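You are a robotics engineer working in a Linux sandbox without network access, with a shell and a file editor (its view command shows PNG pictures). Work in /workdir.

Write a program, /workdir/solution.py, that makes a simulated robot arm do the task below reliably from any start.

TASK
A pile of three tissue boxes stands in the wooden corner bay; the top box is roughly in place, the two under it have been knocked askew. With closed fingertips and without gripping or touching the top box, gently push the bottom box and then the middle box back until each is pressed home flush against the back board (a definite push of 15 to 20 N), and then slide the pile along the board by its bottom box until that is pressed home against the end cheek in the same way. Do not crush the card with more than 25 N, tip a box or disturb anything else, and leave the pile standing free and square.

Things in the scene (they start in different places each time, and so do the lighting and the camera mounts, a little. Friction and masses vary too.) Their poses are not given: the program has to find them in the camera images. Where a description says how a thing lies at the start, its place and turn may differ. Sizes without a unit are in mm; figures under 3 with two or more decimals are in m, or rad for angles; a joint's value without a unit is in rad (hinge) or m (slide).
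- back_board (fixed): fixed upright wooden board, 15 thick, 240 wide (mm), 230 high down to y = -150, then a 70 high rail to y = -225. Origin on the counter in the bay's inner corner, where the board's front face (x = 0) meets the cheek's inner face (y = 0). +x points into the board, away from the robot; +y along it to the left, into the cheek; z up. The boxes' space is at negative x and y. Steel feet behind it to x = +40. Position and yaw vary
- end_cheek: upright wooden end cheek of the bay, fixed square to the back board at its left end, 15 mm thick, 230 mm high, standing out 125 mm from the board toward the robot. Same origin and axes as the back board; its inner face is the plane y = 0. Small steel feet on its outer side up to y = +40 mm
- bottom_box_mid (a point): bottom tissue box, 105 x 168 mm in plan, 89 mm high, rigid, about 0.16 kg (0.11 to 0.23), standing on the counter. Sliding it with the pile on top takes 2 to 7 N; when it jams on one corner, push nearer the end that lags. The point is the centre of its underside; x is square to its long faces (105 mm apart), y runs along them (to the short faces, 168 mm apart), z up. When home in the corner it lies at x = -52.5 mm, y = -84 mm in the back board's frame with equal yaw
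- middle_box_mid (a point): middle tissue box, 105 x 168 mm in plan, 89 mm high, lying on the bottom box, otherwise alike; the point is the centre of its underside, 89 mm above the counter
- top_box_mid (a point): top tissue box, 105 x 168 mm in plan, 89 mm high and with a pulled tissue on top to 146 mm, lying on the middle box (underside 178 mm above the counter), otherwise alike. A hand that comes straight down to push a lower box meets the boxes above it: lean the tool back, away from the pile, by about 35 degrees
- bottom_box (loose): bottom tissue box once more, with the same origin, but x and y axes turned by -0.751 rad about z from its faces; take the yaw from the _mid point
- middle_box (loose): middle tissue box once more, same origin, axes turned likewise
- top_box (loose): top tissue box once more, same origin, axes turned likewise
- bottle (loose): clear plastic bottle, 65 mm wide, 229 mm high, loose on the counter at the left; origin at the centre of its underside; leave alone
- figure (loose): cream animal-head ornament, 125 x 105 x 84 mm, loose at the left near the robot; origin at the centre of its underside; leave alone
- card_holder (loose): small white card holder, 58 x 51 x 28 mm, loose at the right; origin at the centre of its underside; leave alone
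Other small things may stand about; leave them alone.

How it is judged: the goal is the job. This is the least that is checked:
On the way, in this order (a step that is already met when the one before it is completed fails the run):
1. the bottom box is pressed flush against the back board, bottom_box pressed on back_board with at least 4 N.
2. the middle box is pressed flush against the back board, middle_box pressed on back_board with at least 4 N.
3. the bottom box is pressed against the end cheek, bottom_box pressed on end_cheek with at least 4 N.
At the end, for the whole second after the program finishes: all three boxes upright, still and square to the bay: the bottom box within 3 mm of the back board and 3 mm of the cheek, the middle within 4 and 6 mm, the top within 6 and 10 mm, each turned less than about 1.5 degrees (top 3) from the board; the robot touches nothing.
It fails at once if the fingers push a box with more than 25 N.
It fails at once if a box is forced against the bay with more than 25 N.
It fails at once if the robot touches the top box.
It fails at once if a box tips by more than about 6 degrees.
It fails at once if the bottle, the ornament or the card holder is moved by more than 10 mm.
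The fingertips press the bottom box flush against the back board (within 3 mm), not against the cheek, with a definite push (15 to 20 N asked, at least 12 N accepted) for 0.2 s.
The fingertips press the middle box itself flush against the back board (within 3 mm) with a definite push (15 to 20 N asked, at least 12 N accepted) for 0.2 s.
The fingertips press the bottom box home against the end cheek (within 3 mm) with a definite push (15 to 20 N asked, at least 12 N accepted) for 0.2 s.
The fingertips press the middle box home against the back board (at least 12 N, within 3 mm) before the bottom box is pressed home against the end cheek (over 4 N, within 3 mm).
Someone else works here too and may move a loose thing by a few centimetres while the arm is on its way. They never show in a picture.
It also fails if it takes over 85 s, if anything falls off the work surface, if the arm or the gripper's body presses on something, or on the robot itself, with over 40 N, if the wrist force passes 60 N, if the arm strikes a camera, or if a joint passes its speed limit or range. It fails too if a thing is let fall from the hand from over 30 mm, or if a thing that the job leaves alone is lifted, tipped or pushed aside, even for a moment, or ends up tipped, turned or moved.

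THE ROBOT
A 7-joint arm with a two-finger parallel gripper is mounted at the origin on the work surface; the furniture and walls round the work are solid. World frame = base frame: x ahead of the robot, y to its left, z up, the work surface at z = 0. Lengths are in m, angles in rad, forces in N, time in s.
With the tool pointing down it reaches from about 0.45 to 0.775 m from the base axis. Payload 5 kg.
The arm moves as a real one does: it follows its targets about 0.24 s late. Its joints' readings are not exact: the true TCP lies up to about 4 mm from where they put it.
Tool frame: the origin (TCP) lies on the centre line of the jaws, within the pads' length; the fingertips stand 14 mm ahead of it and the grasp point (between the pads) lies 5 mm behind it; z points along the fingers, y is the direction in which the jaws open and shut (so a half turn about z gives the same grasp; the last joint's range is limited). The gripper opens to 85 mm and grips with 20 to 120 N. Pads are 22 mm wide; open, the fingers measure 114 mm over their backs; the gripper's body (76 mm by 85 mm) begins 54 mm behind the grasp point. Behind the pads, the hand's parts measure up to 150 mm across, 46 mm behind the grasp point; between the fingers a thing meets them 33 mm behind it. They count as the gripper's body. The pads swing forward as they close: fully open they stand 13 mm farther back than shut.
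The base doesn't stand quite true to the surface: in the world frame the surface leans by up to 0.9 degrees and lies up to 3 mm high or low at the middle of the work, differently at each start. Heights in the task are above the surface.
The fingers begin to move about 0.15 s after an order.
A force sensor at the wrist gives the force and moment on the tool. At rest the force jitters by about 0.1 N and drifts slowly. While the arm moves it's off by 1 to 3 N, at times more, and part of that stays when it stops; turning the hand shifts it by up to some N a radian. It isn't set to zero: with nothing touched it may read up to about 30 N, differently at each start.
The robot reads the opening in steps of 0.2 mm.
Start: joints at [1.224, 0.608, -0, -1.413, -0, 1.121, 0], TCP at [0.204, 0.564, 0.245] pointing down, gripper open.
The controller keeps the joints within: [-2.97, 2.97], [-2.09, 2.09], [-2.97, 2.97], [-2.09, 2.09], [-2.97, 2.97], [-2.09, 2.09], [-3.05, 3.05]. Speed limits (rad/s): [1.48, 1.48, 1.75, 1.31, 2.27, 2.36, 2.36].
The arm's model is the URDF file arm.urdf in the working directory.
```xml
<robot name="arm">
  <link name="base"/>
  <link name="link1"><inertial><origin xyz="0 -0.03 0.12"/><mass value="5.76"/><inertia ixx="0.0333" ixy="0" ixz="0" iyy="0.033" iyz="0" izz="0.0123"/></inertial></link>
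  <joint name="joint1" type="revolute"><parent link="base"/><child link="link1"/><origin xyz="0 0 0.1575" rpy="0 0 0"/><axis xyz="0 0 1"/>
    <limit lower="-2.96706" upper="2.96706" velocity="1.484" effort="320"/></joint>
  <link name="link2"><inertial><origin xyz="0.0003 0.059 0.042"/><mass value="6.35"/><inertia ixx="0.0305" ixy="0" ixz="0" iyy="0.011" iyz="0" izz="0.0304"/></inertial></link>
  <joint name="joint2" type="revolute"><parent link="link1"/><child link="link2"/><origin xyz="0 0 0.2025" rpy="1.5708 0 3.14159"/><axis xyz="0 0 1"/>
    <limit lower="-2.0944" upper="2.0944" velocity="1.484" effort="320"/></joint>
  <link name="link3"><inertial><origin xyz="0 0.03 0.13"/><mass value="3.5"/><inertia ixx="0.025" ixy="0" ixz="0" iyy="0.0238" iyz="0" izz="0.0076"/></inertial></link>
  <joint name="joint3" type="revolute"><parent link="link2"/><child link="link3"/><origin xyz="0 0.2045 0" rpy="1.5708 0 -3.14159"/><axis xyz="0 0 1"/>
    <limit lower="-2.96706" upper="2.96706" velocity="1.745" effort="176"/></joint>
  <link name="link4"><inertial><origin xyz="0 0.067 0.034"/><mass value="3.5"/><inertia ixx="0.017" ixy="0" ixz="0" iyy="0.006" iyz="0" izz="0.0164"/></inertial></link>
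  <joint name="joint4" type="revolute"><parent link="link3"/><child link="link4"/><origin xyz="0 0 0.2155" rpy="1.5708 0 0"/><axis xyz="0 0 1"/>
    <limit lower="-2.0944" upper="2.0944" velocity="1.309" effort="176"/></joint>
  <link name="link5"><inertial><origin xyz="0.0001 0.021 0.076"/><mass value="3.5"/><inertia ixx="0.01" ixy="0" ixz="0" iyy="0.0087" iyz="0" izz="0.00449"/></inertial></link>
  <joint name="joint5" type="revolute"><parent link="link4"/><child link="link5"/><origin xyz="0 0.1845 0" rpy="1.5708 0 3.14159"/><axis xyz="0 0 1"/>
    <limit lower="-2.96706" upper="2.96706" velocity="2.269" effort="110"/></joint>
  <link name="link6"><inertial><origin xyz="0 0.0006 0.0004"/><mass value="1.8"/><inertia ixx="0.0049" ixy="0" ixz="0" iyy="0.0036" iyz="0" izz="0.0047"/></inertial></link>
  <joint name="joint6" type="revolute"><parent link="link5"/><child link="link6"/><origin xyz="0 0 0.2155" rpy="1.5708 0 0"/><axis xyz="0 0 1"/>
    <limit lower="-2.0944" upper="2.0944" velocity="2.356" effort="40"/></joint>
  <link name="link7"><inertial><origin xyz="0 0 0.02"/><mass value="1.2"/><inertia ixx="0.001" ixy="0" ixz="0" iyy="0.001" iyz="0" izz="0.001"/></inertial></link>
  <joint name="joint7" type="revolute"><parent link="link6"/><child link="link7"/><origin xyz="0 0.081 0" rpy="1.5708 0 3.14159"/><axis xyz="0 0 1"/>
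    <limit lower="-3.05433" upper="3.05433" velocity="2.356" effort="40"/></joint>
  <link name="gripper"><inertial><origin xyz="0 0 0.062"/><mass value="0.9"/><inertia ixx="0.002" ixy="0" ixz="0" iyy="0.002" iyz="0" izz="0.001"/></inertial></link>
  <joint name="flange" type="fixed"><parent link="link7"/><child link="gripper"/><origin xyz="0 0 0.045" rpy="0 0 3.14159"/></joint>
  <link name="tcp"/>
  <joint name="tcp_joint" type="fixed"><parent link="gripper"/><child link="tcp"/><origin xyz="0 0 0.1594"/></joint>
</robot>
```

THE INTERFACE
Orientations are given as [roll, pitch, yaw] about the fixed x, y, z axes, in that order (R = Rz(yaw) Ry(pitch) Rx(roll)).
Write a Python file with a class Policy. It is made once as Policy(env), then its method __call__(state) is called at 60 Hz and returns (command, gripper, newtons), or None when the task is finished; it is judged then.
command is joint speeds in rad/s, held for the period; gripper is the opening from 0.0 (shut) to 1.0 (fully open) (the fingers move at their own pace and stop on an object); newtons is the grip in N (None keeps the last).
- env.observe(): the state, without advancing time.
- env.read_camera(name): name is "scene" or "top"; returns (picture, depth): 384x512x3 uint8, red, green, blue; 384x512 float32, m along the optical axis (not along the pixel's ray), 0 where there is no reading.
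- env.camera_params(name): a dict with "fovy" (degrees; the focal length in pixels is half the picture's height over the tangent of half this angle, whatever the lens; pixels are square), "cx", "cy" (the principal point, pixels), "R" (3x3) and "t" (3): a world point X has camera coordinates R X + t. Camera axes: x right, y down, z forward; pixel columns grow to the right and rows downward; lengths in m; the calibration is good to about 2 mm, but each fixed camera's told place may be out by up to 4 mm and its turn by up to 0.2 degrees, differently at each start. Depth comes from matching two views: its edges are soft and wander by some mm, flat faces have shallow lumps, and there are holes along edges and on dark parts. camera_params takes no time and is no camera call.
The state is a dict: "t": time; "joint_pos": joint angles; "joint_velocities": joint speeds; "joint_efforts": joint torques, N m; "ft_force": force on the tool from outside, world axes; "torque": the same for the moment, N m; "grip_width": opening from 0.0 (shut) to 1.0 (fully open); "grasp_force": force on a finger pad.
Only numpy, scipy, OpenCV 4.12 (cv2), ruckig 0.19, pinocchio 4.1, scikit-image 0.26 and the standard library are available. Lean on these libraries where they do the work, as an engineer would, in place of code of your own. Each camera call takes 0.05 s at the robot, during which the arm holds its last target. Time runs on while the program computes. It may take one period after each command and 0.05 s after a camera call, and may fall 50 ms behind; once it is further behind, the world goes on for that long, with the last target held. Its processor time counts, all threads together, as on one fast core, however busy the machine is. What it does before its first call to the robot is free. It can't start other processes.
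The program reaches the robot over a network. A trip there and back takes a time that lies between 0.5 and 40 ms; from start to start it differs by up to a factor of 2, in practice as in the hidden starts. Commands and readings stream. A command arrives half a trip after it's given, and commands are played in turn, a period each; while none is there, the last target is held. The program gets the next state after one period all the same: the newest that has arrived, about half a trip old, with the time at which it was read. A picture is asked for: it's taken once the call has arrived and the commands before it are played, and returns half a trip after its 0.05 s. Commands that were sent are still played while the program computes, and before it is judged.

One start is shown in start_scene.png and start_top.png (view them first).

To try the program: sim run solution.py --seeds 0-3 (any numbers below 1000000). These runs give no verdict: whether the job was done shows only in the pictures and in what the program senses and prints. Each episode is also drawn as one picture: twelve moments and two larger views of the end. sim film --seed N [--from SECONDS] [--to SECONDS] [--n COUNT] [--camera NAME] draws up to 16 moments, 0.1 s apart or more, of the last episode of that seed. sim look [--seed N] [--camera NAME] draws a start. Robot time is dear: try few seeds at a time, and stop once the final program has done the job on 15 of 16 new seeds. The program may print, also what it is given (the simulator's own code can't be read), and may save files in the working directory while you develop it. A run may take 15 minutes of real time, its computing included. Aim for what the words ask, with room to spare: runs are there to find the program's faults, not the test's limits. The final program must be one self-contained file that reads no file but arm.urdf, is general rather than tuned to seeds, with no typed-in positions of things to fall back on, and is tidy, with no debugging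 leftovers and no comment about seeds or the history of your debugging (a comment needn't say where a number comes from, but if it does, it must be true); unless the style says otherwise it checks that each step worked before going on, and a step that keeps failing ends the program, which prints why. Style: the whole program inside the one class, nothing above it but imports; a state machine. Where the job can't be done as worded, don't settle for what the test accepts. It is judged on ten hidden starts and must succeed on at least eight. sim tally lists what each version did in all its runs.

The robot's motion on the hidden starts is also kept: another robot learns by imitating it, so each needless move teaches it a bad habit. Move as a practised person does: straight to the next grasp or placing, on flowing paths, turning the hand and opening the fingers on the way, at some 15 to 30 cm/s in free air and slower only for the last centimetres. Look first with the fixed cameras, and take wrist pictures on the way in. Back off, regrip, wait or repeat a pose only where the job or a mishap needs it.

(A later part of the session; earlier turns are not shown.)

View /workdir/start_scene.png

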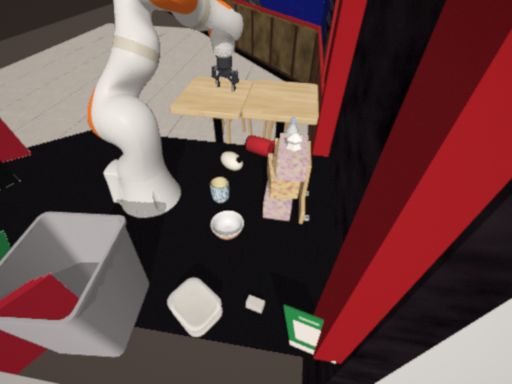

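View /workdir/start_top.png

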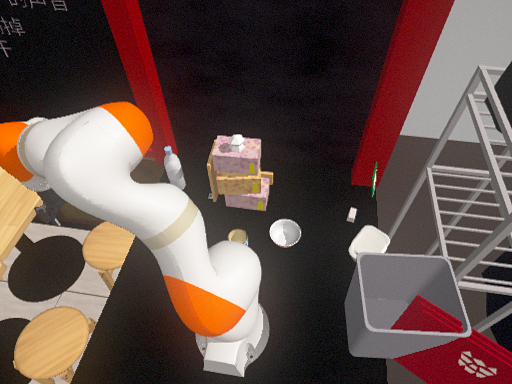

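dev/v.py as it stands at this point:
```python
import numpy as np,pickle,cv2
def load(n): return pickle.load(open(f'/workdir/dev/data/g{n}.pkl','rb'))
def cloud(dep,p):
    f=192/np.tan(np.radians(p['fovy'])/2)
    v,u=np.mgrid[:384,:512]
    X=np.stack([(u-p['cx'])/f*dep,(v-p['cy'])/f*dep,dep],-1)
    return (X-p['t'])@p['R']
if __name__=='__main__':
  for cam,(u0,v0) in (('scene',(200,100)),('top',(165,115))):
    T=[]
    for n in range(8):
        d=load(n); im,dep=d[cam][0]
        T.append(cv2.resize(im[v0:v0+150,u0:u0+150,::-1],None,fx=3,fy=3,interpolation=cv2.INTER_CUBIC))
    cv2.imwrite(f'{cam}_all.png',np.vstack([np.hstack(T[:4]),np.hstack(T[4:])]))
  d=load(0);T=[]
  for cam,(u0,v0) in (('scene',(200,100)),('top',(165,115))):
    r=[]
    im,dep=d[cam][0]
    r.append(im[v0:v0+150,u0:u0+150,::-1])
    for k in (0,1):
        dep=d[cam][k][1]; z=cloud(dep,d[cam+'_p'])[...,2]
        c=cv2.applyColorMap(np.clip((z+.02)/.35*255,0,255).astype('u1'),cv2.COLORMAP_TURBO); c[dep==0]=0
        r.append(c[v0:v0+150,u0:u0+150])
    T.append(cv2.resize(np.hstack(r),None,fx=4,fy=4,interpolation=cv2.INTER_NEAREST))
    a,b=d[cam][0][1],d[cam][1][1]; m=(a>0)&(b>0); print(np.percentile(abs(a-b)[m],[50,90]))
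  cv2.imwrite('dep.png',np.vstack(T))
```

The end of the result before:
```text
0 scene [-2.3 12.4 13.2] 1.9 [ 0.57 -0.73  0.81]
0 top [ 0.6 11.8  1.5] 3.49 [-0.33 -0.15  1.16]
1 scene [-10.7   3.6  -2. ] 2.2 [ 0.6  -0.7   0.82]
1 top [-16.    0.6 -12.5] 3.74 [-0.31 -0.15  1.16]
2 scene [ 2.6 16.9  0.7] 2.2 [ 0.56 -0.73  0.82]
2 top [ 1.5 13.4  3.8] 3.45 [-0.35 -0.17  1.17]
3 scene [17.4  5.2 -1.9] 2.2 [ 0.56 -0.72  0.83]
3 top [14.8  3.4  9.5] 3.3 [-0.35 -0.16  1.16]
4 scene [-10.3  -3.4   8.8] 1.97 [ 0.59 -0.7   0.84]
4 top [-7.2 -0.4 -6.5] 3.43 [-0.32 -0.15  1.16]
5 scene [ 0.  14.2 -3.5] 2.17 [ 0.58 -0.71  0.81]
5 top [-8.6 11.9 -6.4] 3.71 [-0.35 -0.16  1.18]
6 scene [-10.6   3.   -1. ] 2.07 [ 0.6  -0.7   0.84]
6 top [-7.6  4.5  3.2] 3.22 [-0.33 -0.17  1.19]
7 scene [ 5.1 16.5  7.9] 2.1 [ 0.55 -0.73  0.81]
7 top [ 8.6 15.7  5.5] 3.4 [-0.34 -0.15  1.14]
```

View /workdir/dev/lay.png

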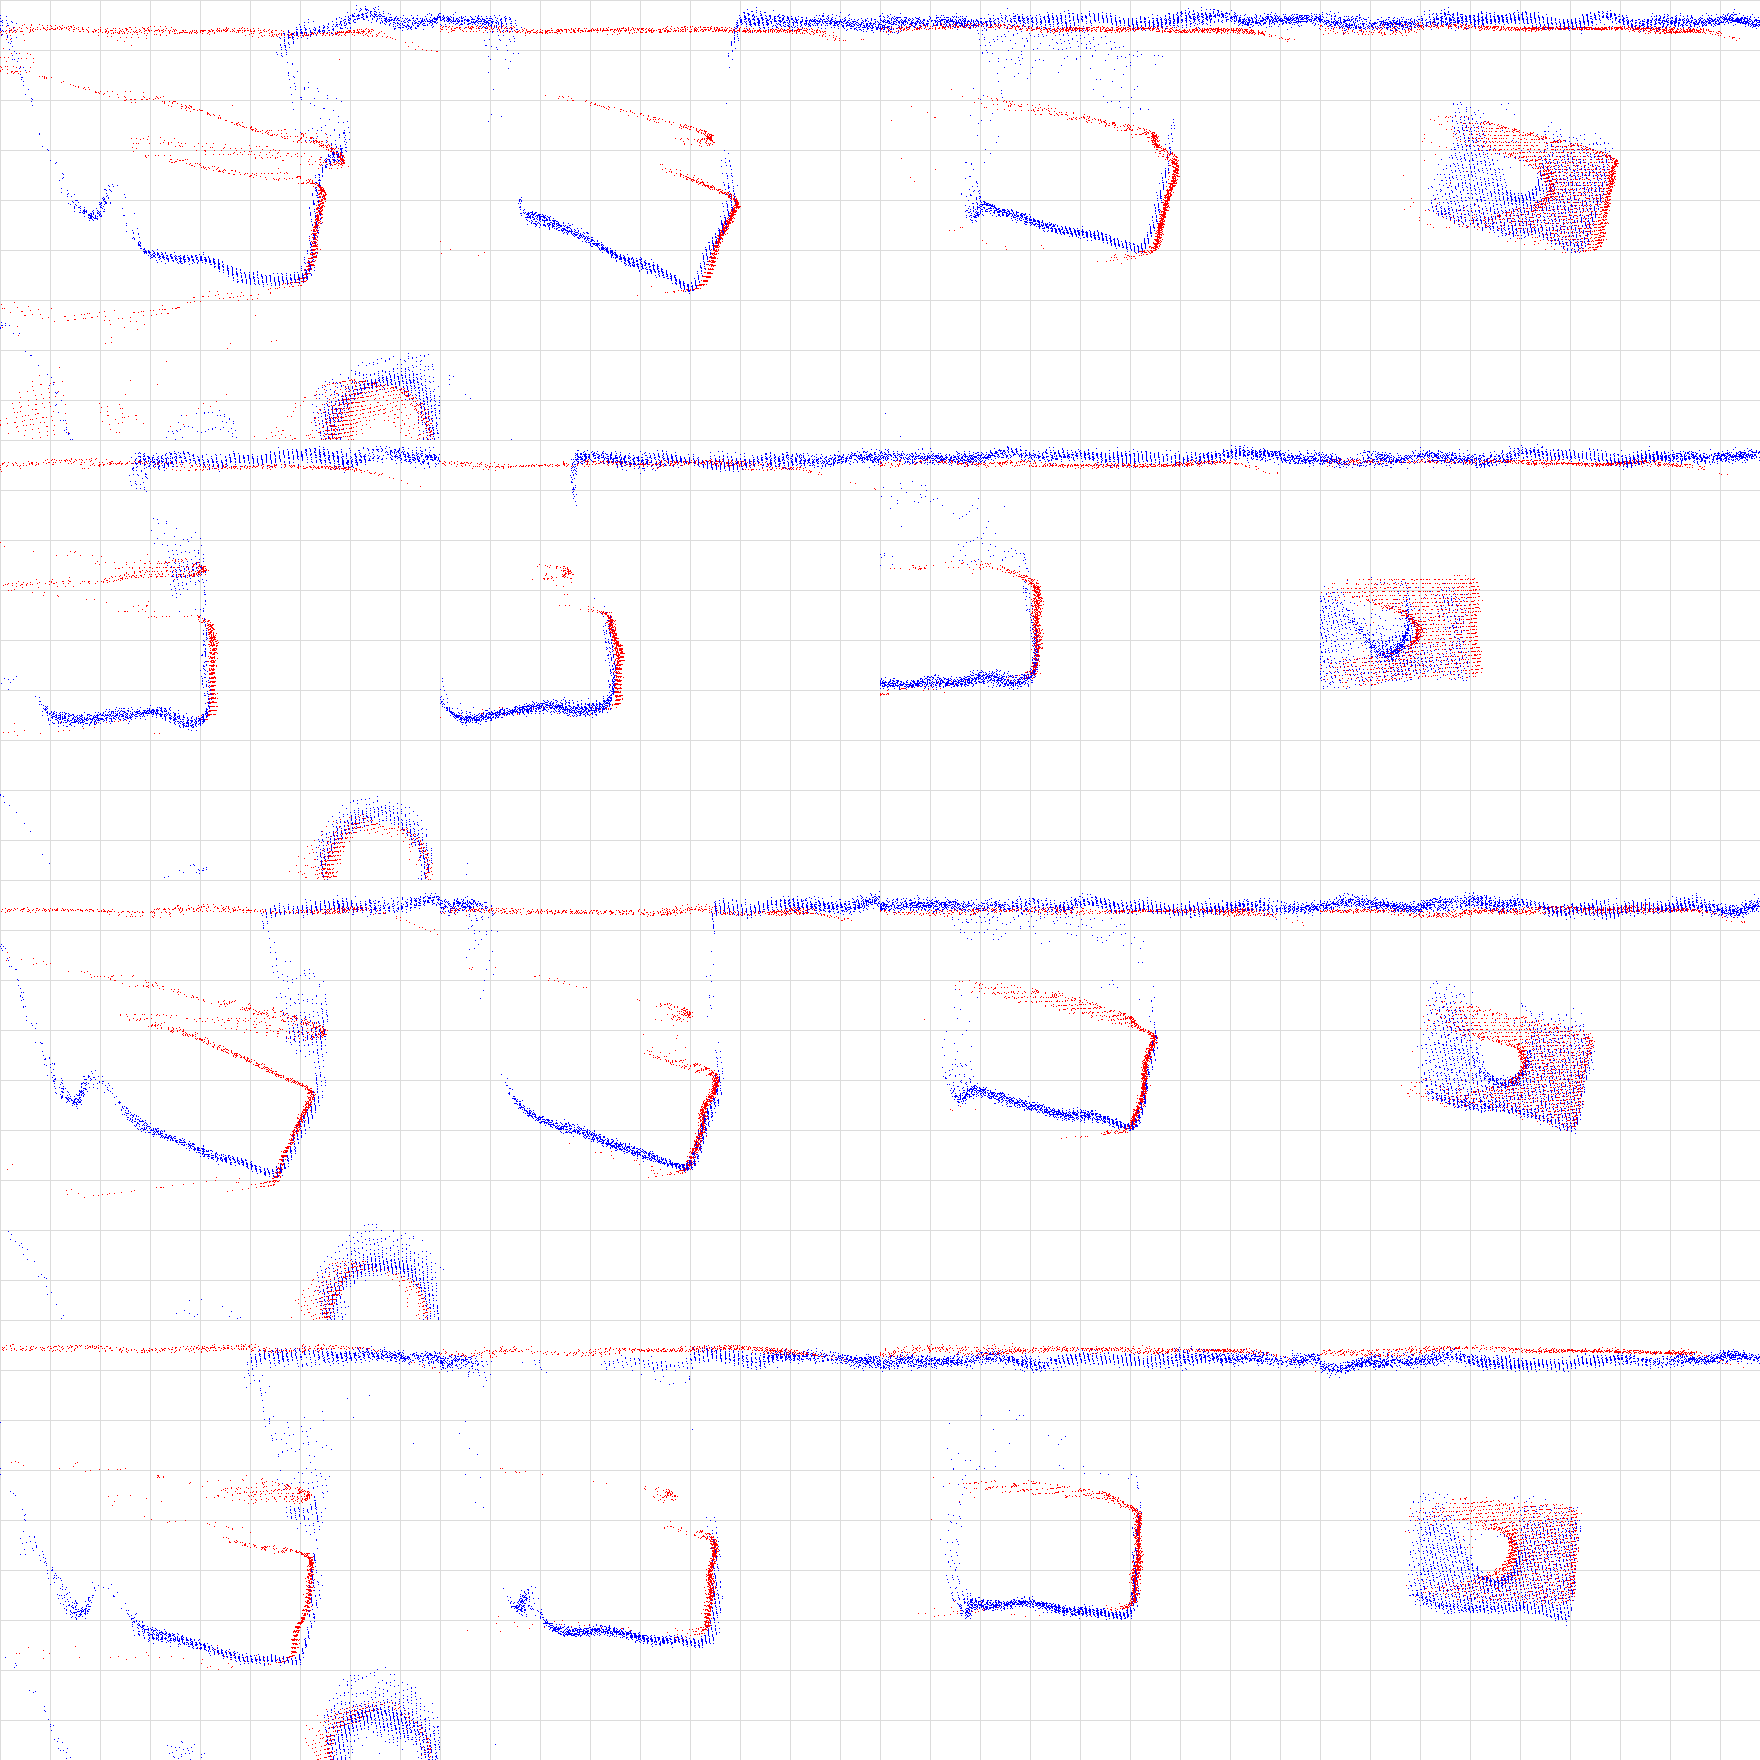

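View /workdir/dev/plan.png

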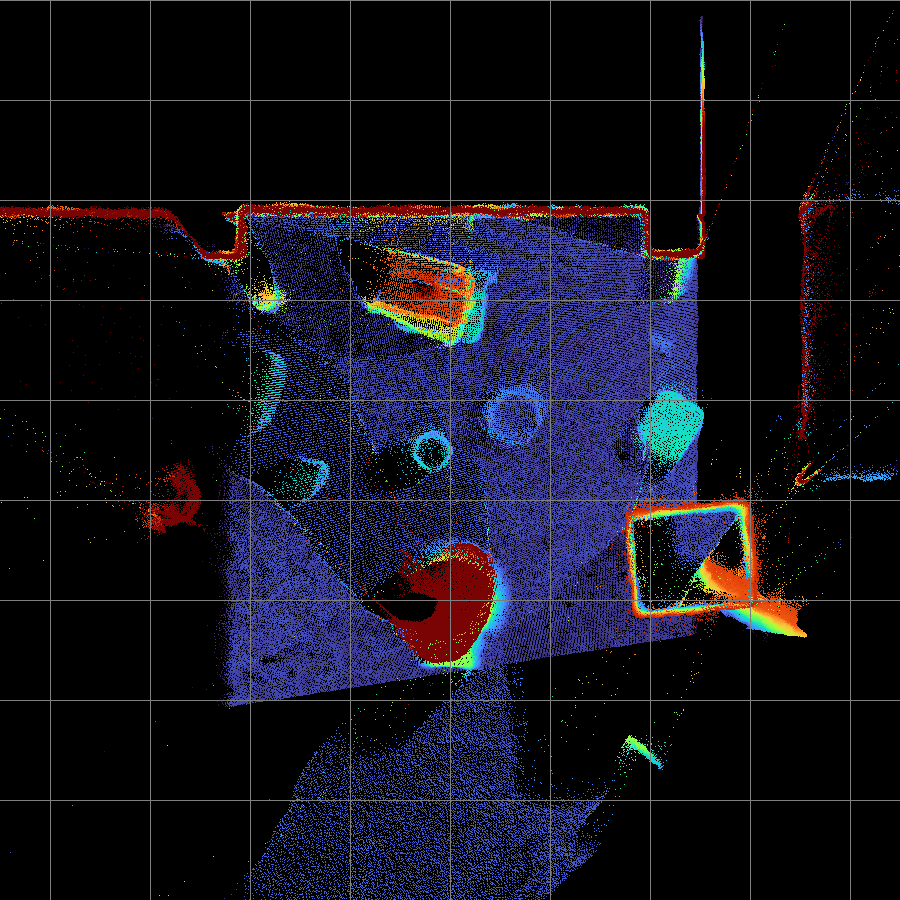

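```bash
cd /workdir/dev; cat > per.py <<'E'
import cv2
import numpy as np
from scipy.spatial.transform import Rotation

class Per:
    BOX = np.array([0.105, 0.168, 0.089])
    BAY, BOTTOM, MIDDLE, TOP = range(4)
    CAMERAS = ("scene", "top")
    # Cuboids as (body, low corner, high corner) in the body's own frame.
    SOLIDS = (
        (BAY, (0.0, -0.150, 0.0), (0.015, 0.015, 0.230)),
        (BAY, (0.0, -0.225, 0.0), (0.015, -0.150, 0.070)),
        (BAY, (-0.125, 0.0, 0.0), (0.0, 0.015, 0.230)),
        (BOTTOM, (-0.0525, -0.084, 0.0), (0.0525, 0.084, 0.089)),
        (MIDDLE, (-0.0525, -0.084, 0.089), (0.0525, 0.084, 0.178)),
        (TOP, (-0.0525, -0.084, 0.178), (0.0525, 0.084, 0.267)),
        (TOP, (-0.030, -0.035, 0.267), (0.030, 0.035, 0.324)),
    )

    def __init__(self, env):
        self.env = env
        self._sample_model()

    # ---- frames
    @staticmethod
    def _rz(yaw):
        c, s = np.cos(yaw), np.sin(yaw)
        return np.array([[c, -s, 0.0], [s, c, 0.0], [0.0, 0.0, 1.0]])

    def _place(self, body, local):
        x, y, yaw = self.pose[body]
        return np.asarray(local) @ self._rz(yaw).T + (x, y, 0.0)

    def _local(self, body, points):
        x, y, yaw = self.pose[body]
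        return (np.asarray(points) - (x, y, 0.0)) @ self._rz(yaw)

    def _in_bay(self, box):
        x, y, _ = self._local(self.BAY, (*self.pose[box, :2], 0.0))
        return np.array([-x - self.BOX[0] / 2, -y - self.BOX[1] / 2, self.pose[box, 2] - self.pose[self.BAY, 2]])

    def _sample_model(self):
        """Points on the faces (with normals) and edges (with directions) of the bay and boxes."""
        faces, edges, eye = [], [], np.eye(3)
        for body, low, high in self.SOLIDS[:-1]:
            ends = np.array([low, high])
            size = ends[1] - ends[0]
            def span(axis, margin, step):
                count = int(max((size[axis] - 2 * margin) / step + 1, 0))
                return np.linspace(low[axis] + margin, high[axis] - margin, count)
            for a in range(3):
                b, c = (a + 1) % 3, (a + 2) % 3
                for side in (0, 1):
                    for u in span(b, 0.016, 0.013):
                        for v in span(c, 0.016, 0.013):
                            point = eye[a] * ends[side, a] + eye[b] * u + eye[c] * v
                            faces.append((body, *point, *eye[a] * (2 * side - 1)))
                    for other in (0, 1):
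                        for u in span(a, 0.008, 0.008):
                            point = eye[a] * u + eye[b] * ends[side, b] + eye[c] * ends[other, c]
                            edges.append((body, *point, *eye[a]))
        edges = np.array(edges)
        # Joints between the bay's pieces are not visible edges.
        bay = edges[:, 0] == self.BAY
        x, y, z = edges[:, 1:4].T
        seam = bay & ((np.isclose(y, -0.150) & (z < 0.0701)) | (np.isclose(x, 0) & (y > -1e-6)))
        self.faces, self.edges = np.array(faces), edges[~seam]

    def _grab(self, name):
        picture, depth = self.env.read_camera(name)
        return dict(name=name, picture=picture, depth=depth)

    def _calibrate(self, views):
        """Set the counter frame, and each camera's depth scale, from the counter's plane."""
        self.cams, slopes = {}, []
        for view in views:
            p = self.env.camera_params(view["name"])
            focal = 192 / np.tan(np.radians(p["fovy"]) / 2)
            rows, cols = np.mgrid[:384, :512]
            rays = np.dstack([(cols - p["cx"]) / focal, (rows - p["cy"]) / focal, np.ones((384, 512))])
            R = np.array(p["R"])
            origin = -R.T @ p["t"]
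            depth = view["depth"][::3, ::3]
            points = (rays[::3, ::3] * depth[..., None])[depth > 0] @ R + origin
            radius = np.hypot(points[:, 0], points[:, 1])
            points = points[(abs(points[:, 2]) < 0.03) & (radius < 0.8) & (points[:, 0] > abs(points[:, 1]))]
            for _ in range(5):
                A = np.c_[points[:, :2], np.ones(len(points))]
                plane = np.linalg.lstsq(A, points[:, 2], rcond=None)[0]
                error = points[:, 2] - A @ plane
                points = points[abs(error) < 2.5 * error.std()]
            middle = points.mean(0)
            slopes.append((*plane[:2], *middle[:2]))
            self.cams[view["name"]] = dict(
                focal=focal, centre=np.array([p["cx"], p["cy"]]), rays=rays.astype(np.float32), R=R,
                origin=origin, scale=origin[2] / (origin[2] - middle[2]))
        sx, sy, mx, my = np.mean(slopes, 0)
        self.level = Rotation.from_rotvec([sy, -sx, 0]).as_matrix()
        self.level_origin = np.array([0, 0, -sx * mx - sy * my])
        for cam in self.cams.values():
            cam["R"] = cam["R"] @ self.level
            cam["origin"] = (cam["origin"] - self.level_origin) @ self.level
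            cam["told"] = cam["origin"].copy()

    def _cloud(self, view, window=np.s_[:, :]):
        cam = self.cams[view["name"]]
        depth = view["depth"][window] * cam["scale"]
        points = (cam["rays"][window] * depth[..., None]) @ cam["R"] + cam["origin"]
        points[depth == 0] = np.nan
        return points

    def _project(self, cam, points):
        local = (points - cam["origin"]) @ cam["R"].T
        return local[:, :2] / local[:, 2:] * cam["focal"] + cam["centre"], local[:, 2]

    def _find_pile(self, views):
        """First guess for all poses, from the top box's lid: the only broad level patch at its height."""
        cell, size = 0.005, 360
        grid = np.zeros((size, size), np.uint8)
        for view in views:
            points = self._cloud(view).reshape(-1, 3)
            points = points[(points[:, 2] > 0.255) & (points[:, 2] < 0.33)]
            points = points[np.hypot(points[:, 0], points[:, 1]) < 0.85]
            lid = (points[points[:, 2] < 0.28, :2] / cell + size / 2).astype(int)
            grid[lid[:, 1], lid[:, 0]] = 1
        grid = cv2.morphologyEx(grid, cv2.MORPH_CLOSE, np.ones((3, 3)))
        best = None
        for contour in cv2.findContours(grid, cv2.RETR_EXTERNAL, cv2.CHAIN_APPROX_SIMPLE)[0]:
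            blob = cv2.drawContours(np.zeros_like(grid), [contour], 0, 1, -1) if cv2.contourArea(contour) > 200 else None
            if blob is None:
                continue
            blob = cv2.morphologyEx(blob, cv2.MORPH_OPEN, np.ones((7, 7)))
            if not blob.any():
                continue
            centre, sides, angle = cv2.minAreaRect(cv2.findNonZero(blob))
            misfit = np.abs(np.sort(sides) * cell - self.BOX[:2]).sum()
            if best is None or misfit < best[0]:
                yaw = np.radians(angle + (90 if sides[0] > sides[1] else 0))
                best = misfit, (np.array(centre) + 0.5 - size / 2) * cell, yaw
        if best is None or best[0] > 0.07:
            return False
        _, centre, yaw = best
        bearing = np.arctan2(centre[1], centre[0])
        yaw = bearing + (yaw - bearing + np.pi / 2) % np.pi - np.pi / 2
        self.pose = np.tile([*centre, yaw], (4, 1))
        self.pose[self.BAY, :2] = self._place(self.TOP, (*(self.BOX[:2] / 2 + 0.004), 0))[:2]
        return True

    def _wall_points(self, view):
        """Points on upright faces near the pile, with their outward normals."""
        cam = self.cams[view["name"]]
        centre = self._project(cam, self._place(self.BAY, [(-0.07, -0.11, 0.13)]))[0][0]
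        col, row = np.maximum(centre.astype(int) - 64, 0)
        points = self._cloud(view, np.s_[row:row + 128, col:col + 128])
        normal = np.cross(points[2:, 1:-1] - points[:-2, 1:-1], points[1:-1, 2:] - points[1:-1, :-2])
        normal /= np.linalg.norm(normal, axis=2, keepdims=True) + 1e-12
        points = points[1:-1, 1:-1]
        sight = cam["origin"] - points
        facing = (normal * sight).sum(2) / np.linalg.norm(sight, axis=2)
        keep = (abs(normal[..., 2]) < 0.6) & (facing > 0.25)
        return points[keep], normal[keep]

    def _search_box(self, box, points, normals):
        """Coarse search for the outline that best explains the upright faces at the box's height."""
        cell, half = 0.003, 70
        height = points[:, 2] - (box - 1) * self.BOX[2]
        layer = (height > 0.018) & (height < 0.072)
        points, normals = points[layer] - (*self.pose[box, :2], 0), normals[layer]
        nx, ny = (self.BOX[:2] / cell).round().astype(int)
        reach = 25
        best = (-1, None)
        for yaw in self.pose[box, 2] + np.radians(np.arange(-21, 22, 3)):
            R = self._rz(yaw)
            index, normal = (points @ R)[:, :2] / cell + half, normals @ R
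            inside = ((index > 0) & (index < 2 * half)).all(1)
            score = 0
            for axis, length, offset in ((0, ny, nx / 2), (1, nx, ny / 2)):
                chosen = index[inside & (normal[:, axis] < -0.75)]
                chosen[:, axis] += offset
                grid = np.zeros((3 * half, 3 * half), np.float32)
                np.add.at(grid, tuple(chosen.round().astype(int).T), 1)
                along = cv2.getGaussianKernel(9, 1.5)[:, 0], np.convolve(np.ones(length - 4), np.ones(9) / 9)[:(length + 3) | 1]
                grid = cv2.sepFilter2D(grid, -1, along[1 - axis], along[axis])
                score = score + grid[half - reach:half + reach + 1, half - reach:half + reach + 1]
            peak = np.unravel_index(score.argmax(), score.shape)
            if score[peak] > best[0]:
                shift = R[:2, :2] @ (np.array(peak) - reach) * cell
                best = score[peak], (*(self.pose[box, :2] + shift), yaw)
        return best

    def _visible(self, cam, samples):
        """The samples that no cuboid hides: their bodies, places and directions."""
        body = samples[:, 0].astype(int)
        points, axes = np.empty((2, len(body), 3))
        for b in range(4):
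            points[body == b] = self._place(b, samples[body == b, 1:4])
            axes[body == b] = samples[body == b, 4:] @ self._rz(self.pose[b, 2]).T
        seen = np.ones(len(body), bool)
        for b, low, high in self.SOLIDS:
            start = self._local(b, points).T
            ray = self._local(b, cam["origin"])[:, None] - start
            t0, t1 = (np.array(low)[:, None] + 5e-4 - start) / ray, (np.array(high)[:, None] - 5e-4 - start) / ray
            seen &= np.maximum(np.minimum(t0, t1).max(0), 0) > np.maximum(t0, t1).min(0)
        return body[seen], points[seen], axes[seen]

    @staticmethod
    def _lookup(image, pixels, mode=cv2.INTER_LINEAR):
        return cv2.remap(image, pixels.astype(np.float32), None, mode)

    def _face_errors(self, view):
        cam = self.cams[view["name"]]
        body, points, normals = self._visible(cam, self.faces)
        pixels, expected = self._project(cam, points)
        depth = self._lookup(view["depth"], pixels[None], cv2.INTER_NEAREST)[0] * cam["scale"]
        sight = points - cam["origin"]
        lever = (normals * sight).sum(1)
        error = lever * (depth / expected - 1)
        keep = (depth > 0) & (lever < -0.3 * np.linalg.norm(sight, axis=1)) & (abs(depth - expected) < 0.04)
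        return body[keep], points[keep], normals[keep], error[keep], lever[keep]

    def _edge_errors(self, view, width):
        cam = self.cams[view["name"]]
        body, points, axes = self._visible(cam, self.edges)
        pixels, expected = self._project(cam, points)
        normals = np.cross(points - cam["origin"], axes)
        normals /= np.linalg.norm(normals, axis=1, keepdims=True)
        tangent = self._project(cam, points + 1e-3 * axes)[0] - pixels
        tangent /= np.linalg.norm(tangent, axis=1, keepdims=True)
        across = tangent[:, ::-1] * (1, -1)
        gain = ((self._project(cam, points + 1e-3 * normals)[0] - pixels) * across).sum(1) / 1e-3
        steps = np.arange(-4.5, 4.6, 0.5)
        line = pixels[:, None] + steps[:, None] * across[:, None]
        profile = sum(self._lookup(view["colour"], line + k * tangent[:, None]) for k in (-1, 0, 1)) / 3
        contrast = np.linalg.norm(profile[:, 2:] - profile[:, :-2], axis=2)
        steps = steps[1:-1]
        inner = contrast[:, 1:-1]
        ridge = (inner >= contrast[:, :-2]) & (inner > contrast[:, 2:])
        peak = (ridge * inner * np.exp(-0.5 * (steps[1:-1] / width) ** 2)).argmax(1) + 1
        before, at, after = (contrast[np.arange(len(peak)), peak + k] for k in (-1, 0, 1))
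        offset = steps[peak] + 0.25 * (before - after) / np.minimum(before - 2 * at + after, -1e-6)
        nearest = self._lookup(view["nearest"], pixels[None], cv2.INTER_NEAREST)[0] * cam["scale"]
        keep = ridge.any(1) & (at > 15) & (nearest > expected - 0.06)
        return body[keep], points[keep], normals[keep], (offset / gain)[keep], np.minimum(at[keep] / 60, 1)

    def _refine(self, views, first):
        """Robust Gauss-Newton fit of the poses to depth faces and colour edges; yields between rounds."""
        for view in views:
            view["colour"] = view["picture"].astype(np.float32)
            view["nearest"] = cv2.erode(np.where(view["depth"] > 0, view["depth"], np.float32(9)), np.ones((5, 5)))
        start = self.pose.copy()
        for width in (None, None, None, 3.0, 2.5, 2.0, 1.5, 1.2, 1.0, 1.0)[0 if first else 2:]:
            stiffness = np.r_[np.tile([0.02, 0.02, 0.2], 4), np.tile([0.003, 0.003, 0.003, 0.01], 2)] ** -2
            if not first:
                stiffness[:3] = stiffness[12:] = 1e12
            H = np.diag(stiffness)
            g = np.zeros(20)
            g[:12] = stiffness[:12] * (start - self.pose).ravel()
            self.support = np.zeros(4)
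            for view in views:
                cam, k = self.cams[view["name"]], 12 + 4 * self.CAMERAS.index(view["name"])
                if first:
                    g[k:k + 3] = stiffness[k:k + 3] * (cam["told"] - cam["origin"])
                body, points, normals, error, lever = self._face_errors(view)
                terms = [(body, points, normals, error, lever, 0.006 ** -2 / (1 + (error / 0.006) ** 2))]
                self.support += np.bincount(body[(abs(error) < 0.006) & (normals[:, 2] < 0.5)], minlength=4)
                if width:
                    body, points, normals, error, strength = self._edge_errors(view, width)
                    terms.append((body, points, normals, error, 0 * error,
                                  strength * 0.002 ** -2 / (1 + (error / (0.0015 * width)) ** 2)))
                for body, points, normals, error, lever, weight in terms:
                    J, rows = np.zeros((len(body), 20)), np.arange(len(body))
                    arm = points[:, :2] - self.pose[body, :2]
                    J[rows, 3 * body], J[rows, 3 * body + 1] = normals[:, 0], normals[:, 1]
                    J[rows, 3 * body + 2] = arm[:, 0] * normals[:, 1] - arm[:, 1] * normals[:, 0]
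                    J[:, k:k + 3], J[:, k + 3] = -normals, -lever
                    H += J.T @ (J * weight[:, None])
                    g += J.T @ (weight * error)
                yield
            step = np.linalg.solve(H, g)
            self.pose += step[:12].reshape(4, 3)
            for name, change in zip(self.CAMERAS, step[12:].reshape(2, 4)):
                self.cams[name]["origin"] += change[:3]
                self.cams[name]["scale"] *= 1 + change[3]

    def _locate(self, views, first=False):
        points, normals = (np.concatenate(part) for part in zip(*map(self._wall_points, views)))
        yield
        for box in (self.TOP, self.MIDDLE, self.BOTTOM):
            score, pose = self._search_box(box, points, normals)
            if score > 10:
                self.pose[box] = pose
            self.sc = getattr(self,'sc',[])[-2:]+[round(float(score))]
            yield
        if first:
            self.pose[self.BAY] = *self._place(self.TOP, (*(self.BOX[:2] / 2 + 0.004), 0))[:2], self.pose[self.TOP, 2]
        yield from self._refine(views, first)
E
cat > tp.py <<'E'
from v import *; from per import Per
import time,sys
np.set_printoptions(precision=1,suppress=True,linewidth=200)
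class Env:
    def __init__(s,d,k=0): s.d=d;s.k=k
    def read_camera(s,n): return s.d[n][s.k]
    def camera_params(s,n): return s.d[n+'_p']
def overlay(p,v,S=5,W=45):
    cam=p.cams[v['name']]
    c=p._project(cam,p._place(0,[(-.06,-.11,.15)]))[0][0].astype(int)-W
    im=cv2.resize(v['picture'][c[1]:c[1]+2*W,c[0]:c[0]+2*W,::-1],None,fx=S,fy=S,interpolation=cv2.INTER_CUBIC)
    b,pts,_=p._visible(cam,p.edges)
    for bb,u in zip(b,(p._project(cam,pts)[0]-c+.5)*S-.5): cv2.circle(im,tuple(u.round().astype(int).tolist()),1,[(0,255,0),(255,0,0),(0,0,255),(255,255,0)][bb],-1)
    return im
def rep(p): return ' '.join(str(p._in_bay(b)*[1e3,1e3,57.3]) for b in (1,2,3))
if __name__=='__main__':
  T=[]
  for n in range(8):
    for k in range(2):
        p=Per(Env(load(n),k)); t=time.time()
        V=[p._grab(c) for c in p.CAMERAS]; p._calibrate(V); assert p._find_pile(V); t1=time.time()
        for _ in p._locate(V,True):pass
        print(n,p.pose[0]*[1e3,1e3,57.3],rep(p),[(c['origin']-c['told'])*1e3 for c in p.cams.values()],p.sc,p.support,round(t1-t,3),round(time.time()-t1,3))
    T+=[overlay(p,v) for v in V]
    p.env.k=2;p.pose[1:]+=[.02,-.02,.1]
    for _ in p._locate([p._grab('scene')]):pass
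    print('   scene only      ',rep(p),p.sc,p.support)
  cv2.imwrite('ov.png',np.vstack([np.hstack(T[i:i+4]) for i in range(0,16,4)]))
E
OMP_NUM_THREADS=1 python3 tp.py
```

View /workdir/dev/ov.png

```text
0 [691.8 124.  -14.4] [30.4 44.3  5.4] [29.9 11.2 -9.7] [1.2 6.2 0.4] [array([ 1.9,  0.1, -6.9]), array([-1.4,  0.4, -2.8])] [151, 122, 96] [ 18.  70. 110.  83.] 0.182 0.202
0 [691.9 124.5 -14.3] [30.7 44.6  5.5] [29.7 11.5 -9.5] [1.5 6.2 0.5] [array([ 2.1, -0. , -6.7]), array([-1.8,  0.4, -2.1])] [149, 130, 99] [ 16.  67. 107.  83.] 0.061 0.187
   scene only       [29.6 44.5  5.2] [31.6 10.4 -8.6] [1.3 6.  0.3] [71, 51, 50] [ 0. 29. 30. 30.]
1 [653.5 258.7  -0.8] [30.2 55.2  1.9] [23.9 18.8  4.2] [-4.5 -1.8  3.4] [array([-1.7,  3.4, -0.8]), array([ 1.5, -3.3,  3. ])] [127, 104, 96] [ 7. 74. 75. 79.] 0.156 0.206
1 [652.9 263.7   2.7] [38.2 56.2 -2. ] [30.2 20.2  1. ] [ 1.4  1.5 -0.2] [array([-2.5,  4.7, -3. ]), array([ 2.3, -4.5,  1.8])] [130, 109, 98] [ 0. 71. 76. 77.] 0.038 0.194
   scene only       [38.3 56.8 -1.7] [30.5 19.5  0.9] [-3.1  1.5  2.8] [59, 47, 44] [ 0. 30. 29. 29.]
2 [692.5 140.1 -13. ] [33.3 49.6 -9.5] [34.3 14.9 -6.4] [1.2 2.7 0.6] [array([ 2.3,  1.2, -1.4]), array([-1.9, -1. , -0.8])] [141, 126, 103] [ 14.  99. 111.  82.] 0.056 0.194
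2 [692.4 139.7 -13. ] [33.2 49.4 -9.3] [34.4 14.7 -6.3] [1.2 2.6 0.7] [array([ 2.2,  1.4, -1.9]), array([-2. , -1.3, -0.8])] [142, 133, 108] [ 14.  93. 108.  80.] 0.045 0.247
   scene only       [32.9 49.4 -9.6] [35.7 13.1 -5.5] [1.4 3.2 0.8] [67, 48, 44] [ 0. 30. 29. 30.]
3 [632.7 155.3  -4.3] [41.4 56.  -6.8] [26.9 19.3  1.7] [1.5 2.7 0.7] [array([-1. ,  2.5, -1.3]), array([ 1.1, -2.4,  0.3])] [142, 125, 101] [ 2. 75. 81. 82.] 0.043 0.19
3 [632.9 155.   -4.4] [41.4 55.8 -6.7] [27.2 19.4  1.9] [1.3 2.7 0.9] [array([-1.1,  2.7, -1.5]), array([ 1. , -2.5,  0.3])] [137, 125, 94] [ 2. 78. 80. 81.] 0.043 0.194
   scene only       [40.4 55.9 -7.2] [27.3 18.9  2.5] [1.8 3.  1.2] [65, 47, 43] [ 0. 30. 29. 30.]
4 [665.7 223.1 -12.9] [34.  56.3 -7.1] [25.2 14.8 -1.1] [1.3 1.2 0.2] [array([-0.2,  0.9, -6. ]), array([ 0.3, -0.3,  0.8])] [136, 125, 90] [ 16. 108.  97. 106.] 0.05 0.19
4 [665.7 222.8 -13. ] [33.9 56.4 -7. ] [25.2 14.9 -1. ] [1.5 1.4 0.3] [array([-0.4,  1. , -6.2]), array([ 0.7, -0.4,  0.3])] [140, 119, 91] [ 17.  99.  96. 106.] 0.049 0.15
   scene only       [33.8 56.3 -7. ] [26.8 15.2  0. ] [1.6 1.5 0.5] [59, 47, 38] [ 0. 30. 29. 29.]
5 [657.  181.8  -9.5] [41.7 56.8 -9.8] [38.2 10.  -5. ] [1.4 0.4 0.4] [array([-1.3,  2.4, -3.1]), array([ 1.1, -1.9,  3.9])] [141, 126, 101] [12. 73. 80. 85.] 0.033 0.156
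5 [657.4 182.   -9.6] [42.  56.8 -9.5] [38.1 10.1 -4.7] [1.5 0.2 0.5] [array([-1.3,  2. , -2.1]), array([ 1. , -1.6,  4.2])] [140, 128, 98] [11. 76. 82. 81.] 0.034 0.133
   scene only       [41.1 57.3 -9.8] [38.9 10.2 -4.2] [ 1.8 -0.   0.6] [72, 49, 46] [ 0. 29. 30. 30.]
6 [678.5 152.5 -13.2] [15.  49.5  2.2] [18.2 17.8 12.9] [-6.4 -3.5  5.8] [array([ 0.9,  1.5, -5.2]), array([-0.7, -0.9, -2.1])] [136, 116, 95] [19. 73. 82. 77.] 0.038 0.147
6 [677.8 156.9 -13.4] [13.4 54.3  2.5] [16.6 22.4 13. ] [-7.8  1.2  5.9] [array([ 0.5,  1.7, -5.9]), array([-0.1, -1.2, -2.9])] [140, 119, 103] [24. 82. 82. 81.] 0.054 0.158
   scene only       [12.9 54.4  2.3] [17.  21.9 13.3] [-7.6  1.3  5.7] [67, 49, 41] [ 0. 29. 29. 30.]
7 [628.1 257.2 -10.5] [38.9 45.4  7.6] [26.1 16.1 -3.6] [1.3 3.5 0.5] [array([ 0.9,  2.4, -0.6]), array([-0.8, -2.3, -0.4])] [144, 121, 94] [ 18.  80. 106.  89.] 0.065 0.193
7 [628.2 256.7 -10.5] [39.  45.3  7.4] [25.7 15.9 -4. ] [1.2 3.3 0.4] [array([ 0.8,  2.4, -0.7]), array([-0.7, -2.4, -0.5])] [150, 133, 105] [ 19.  82. 110.  92.] 0.077 0.199
   scene only       [39.2 45.1  7.7] [26.2 15.4 -4.1] [1.  3.5 0.4] [57, 44, 40] [ 0. 28. 30. 30.]
```

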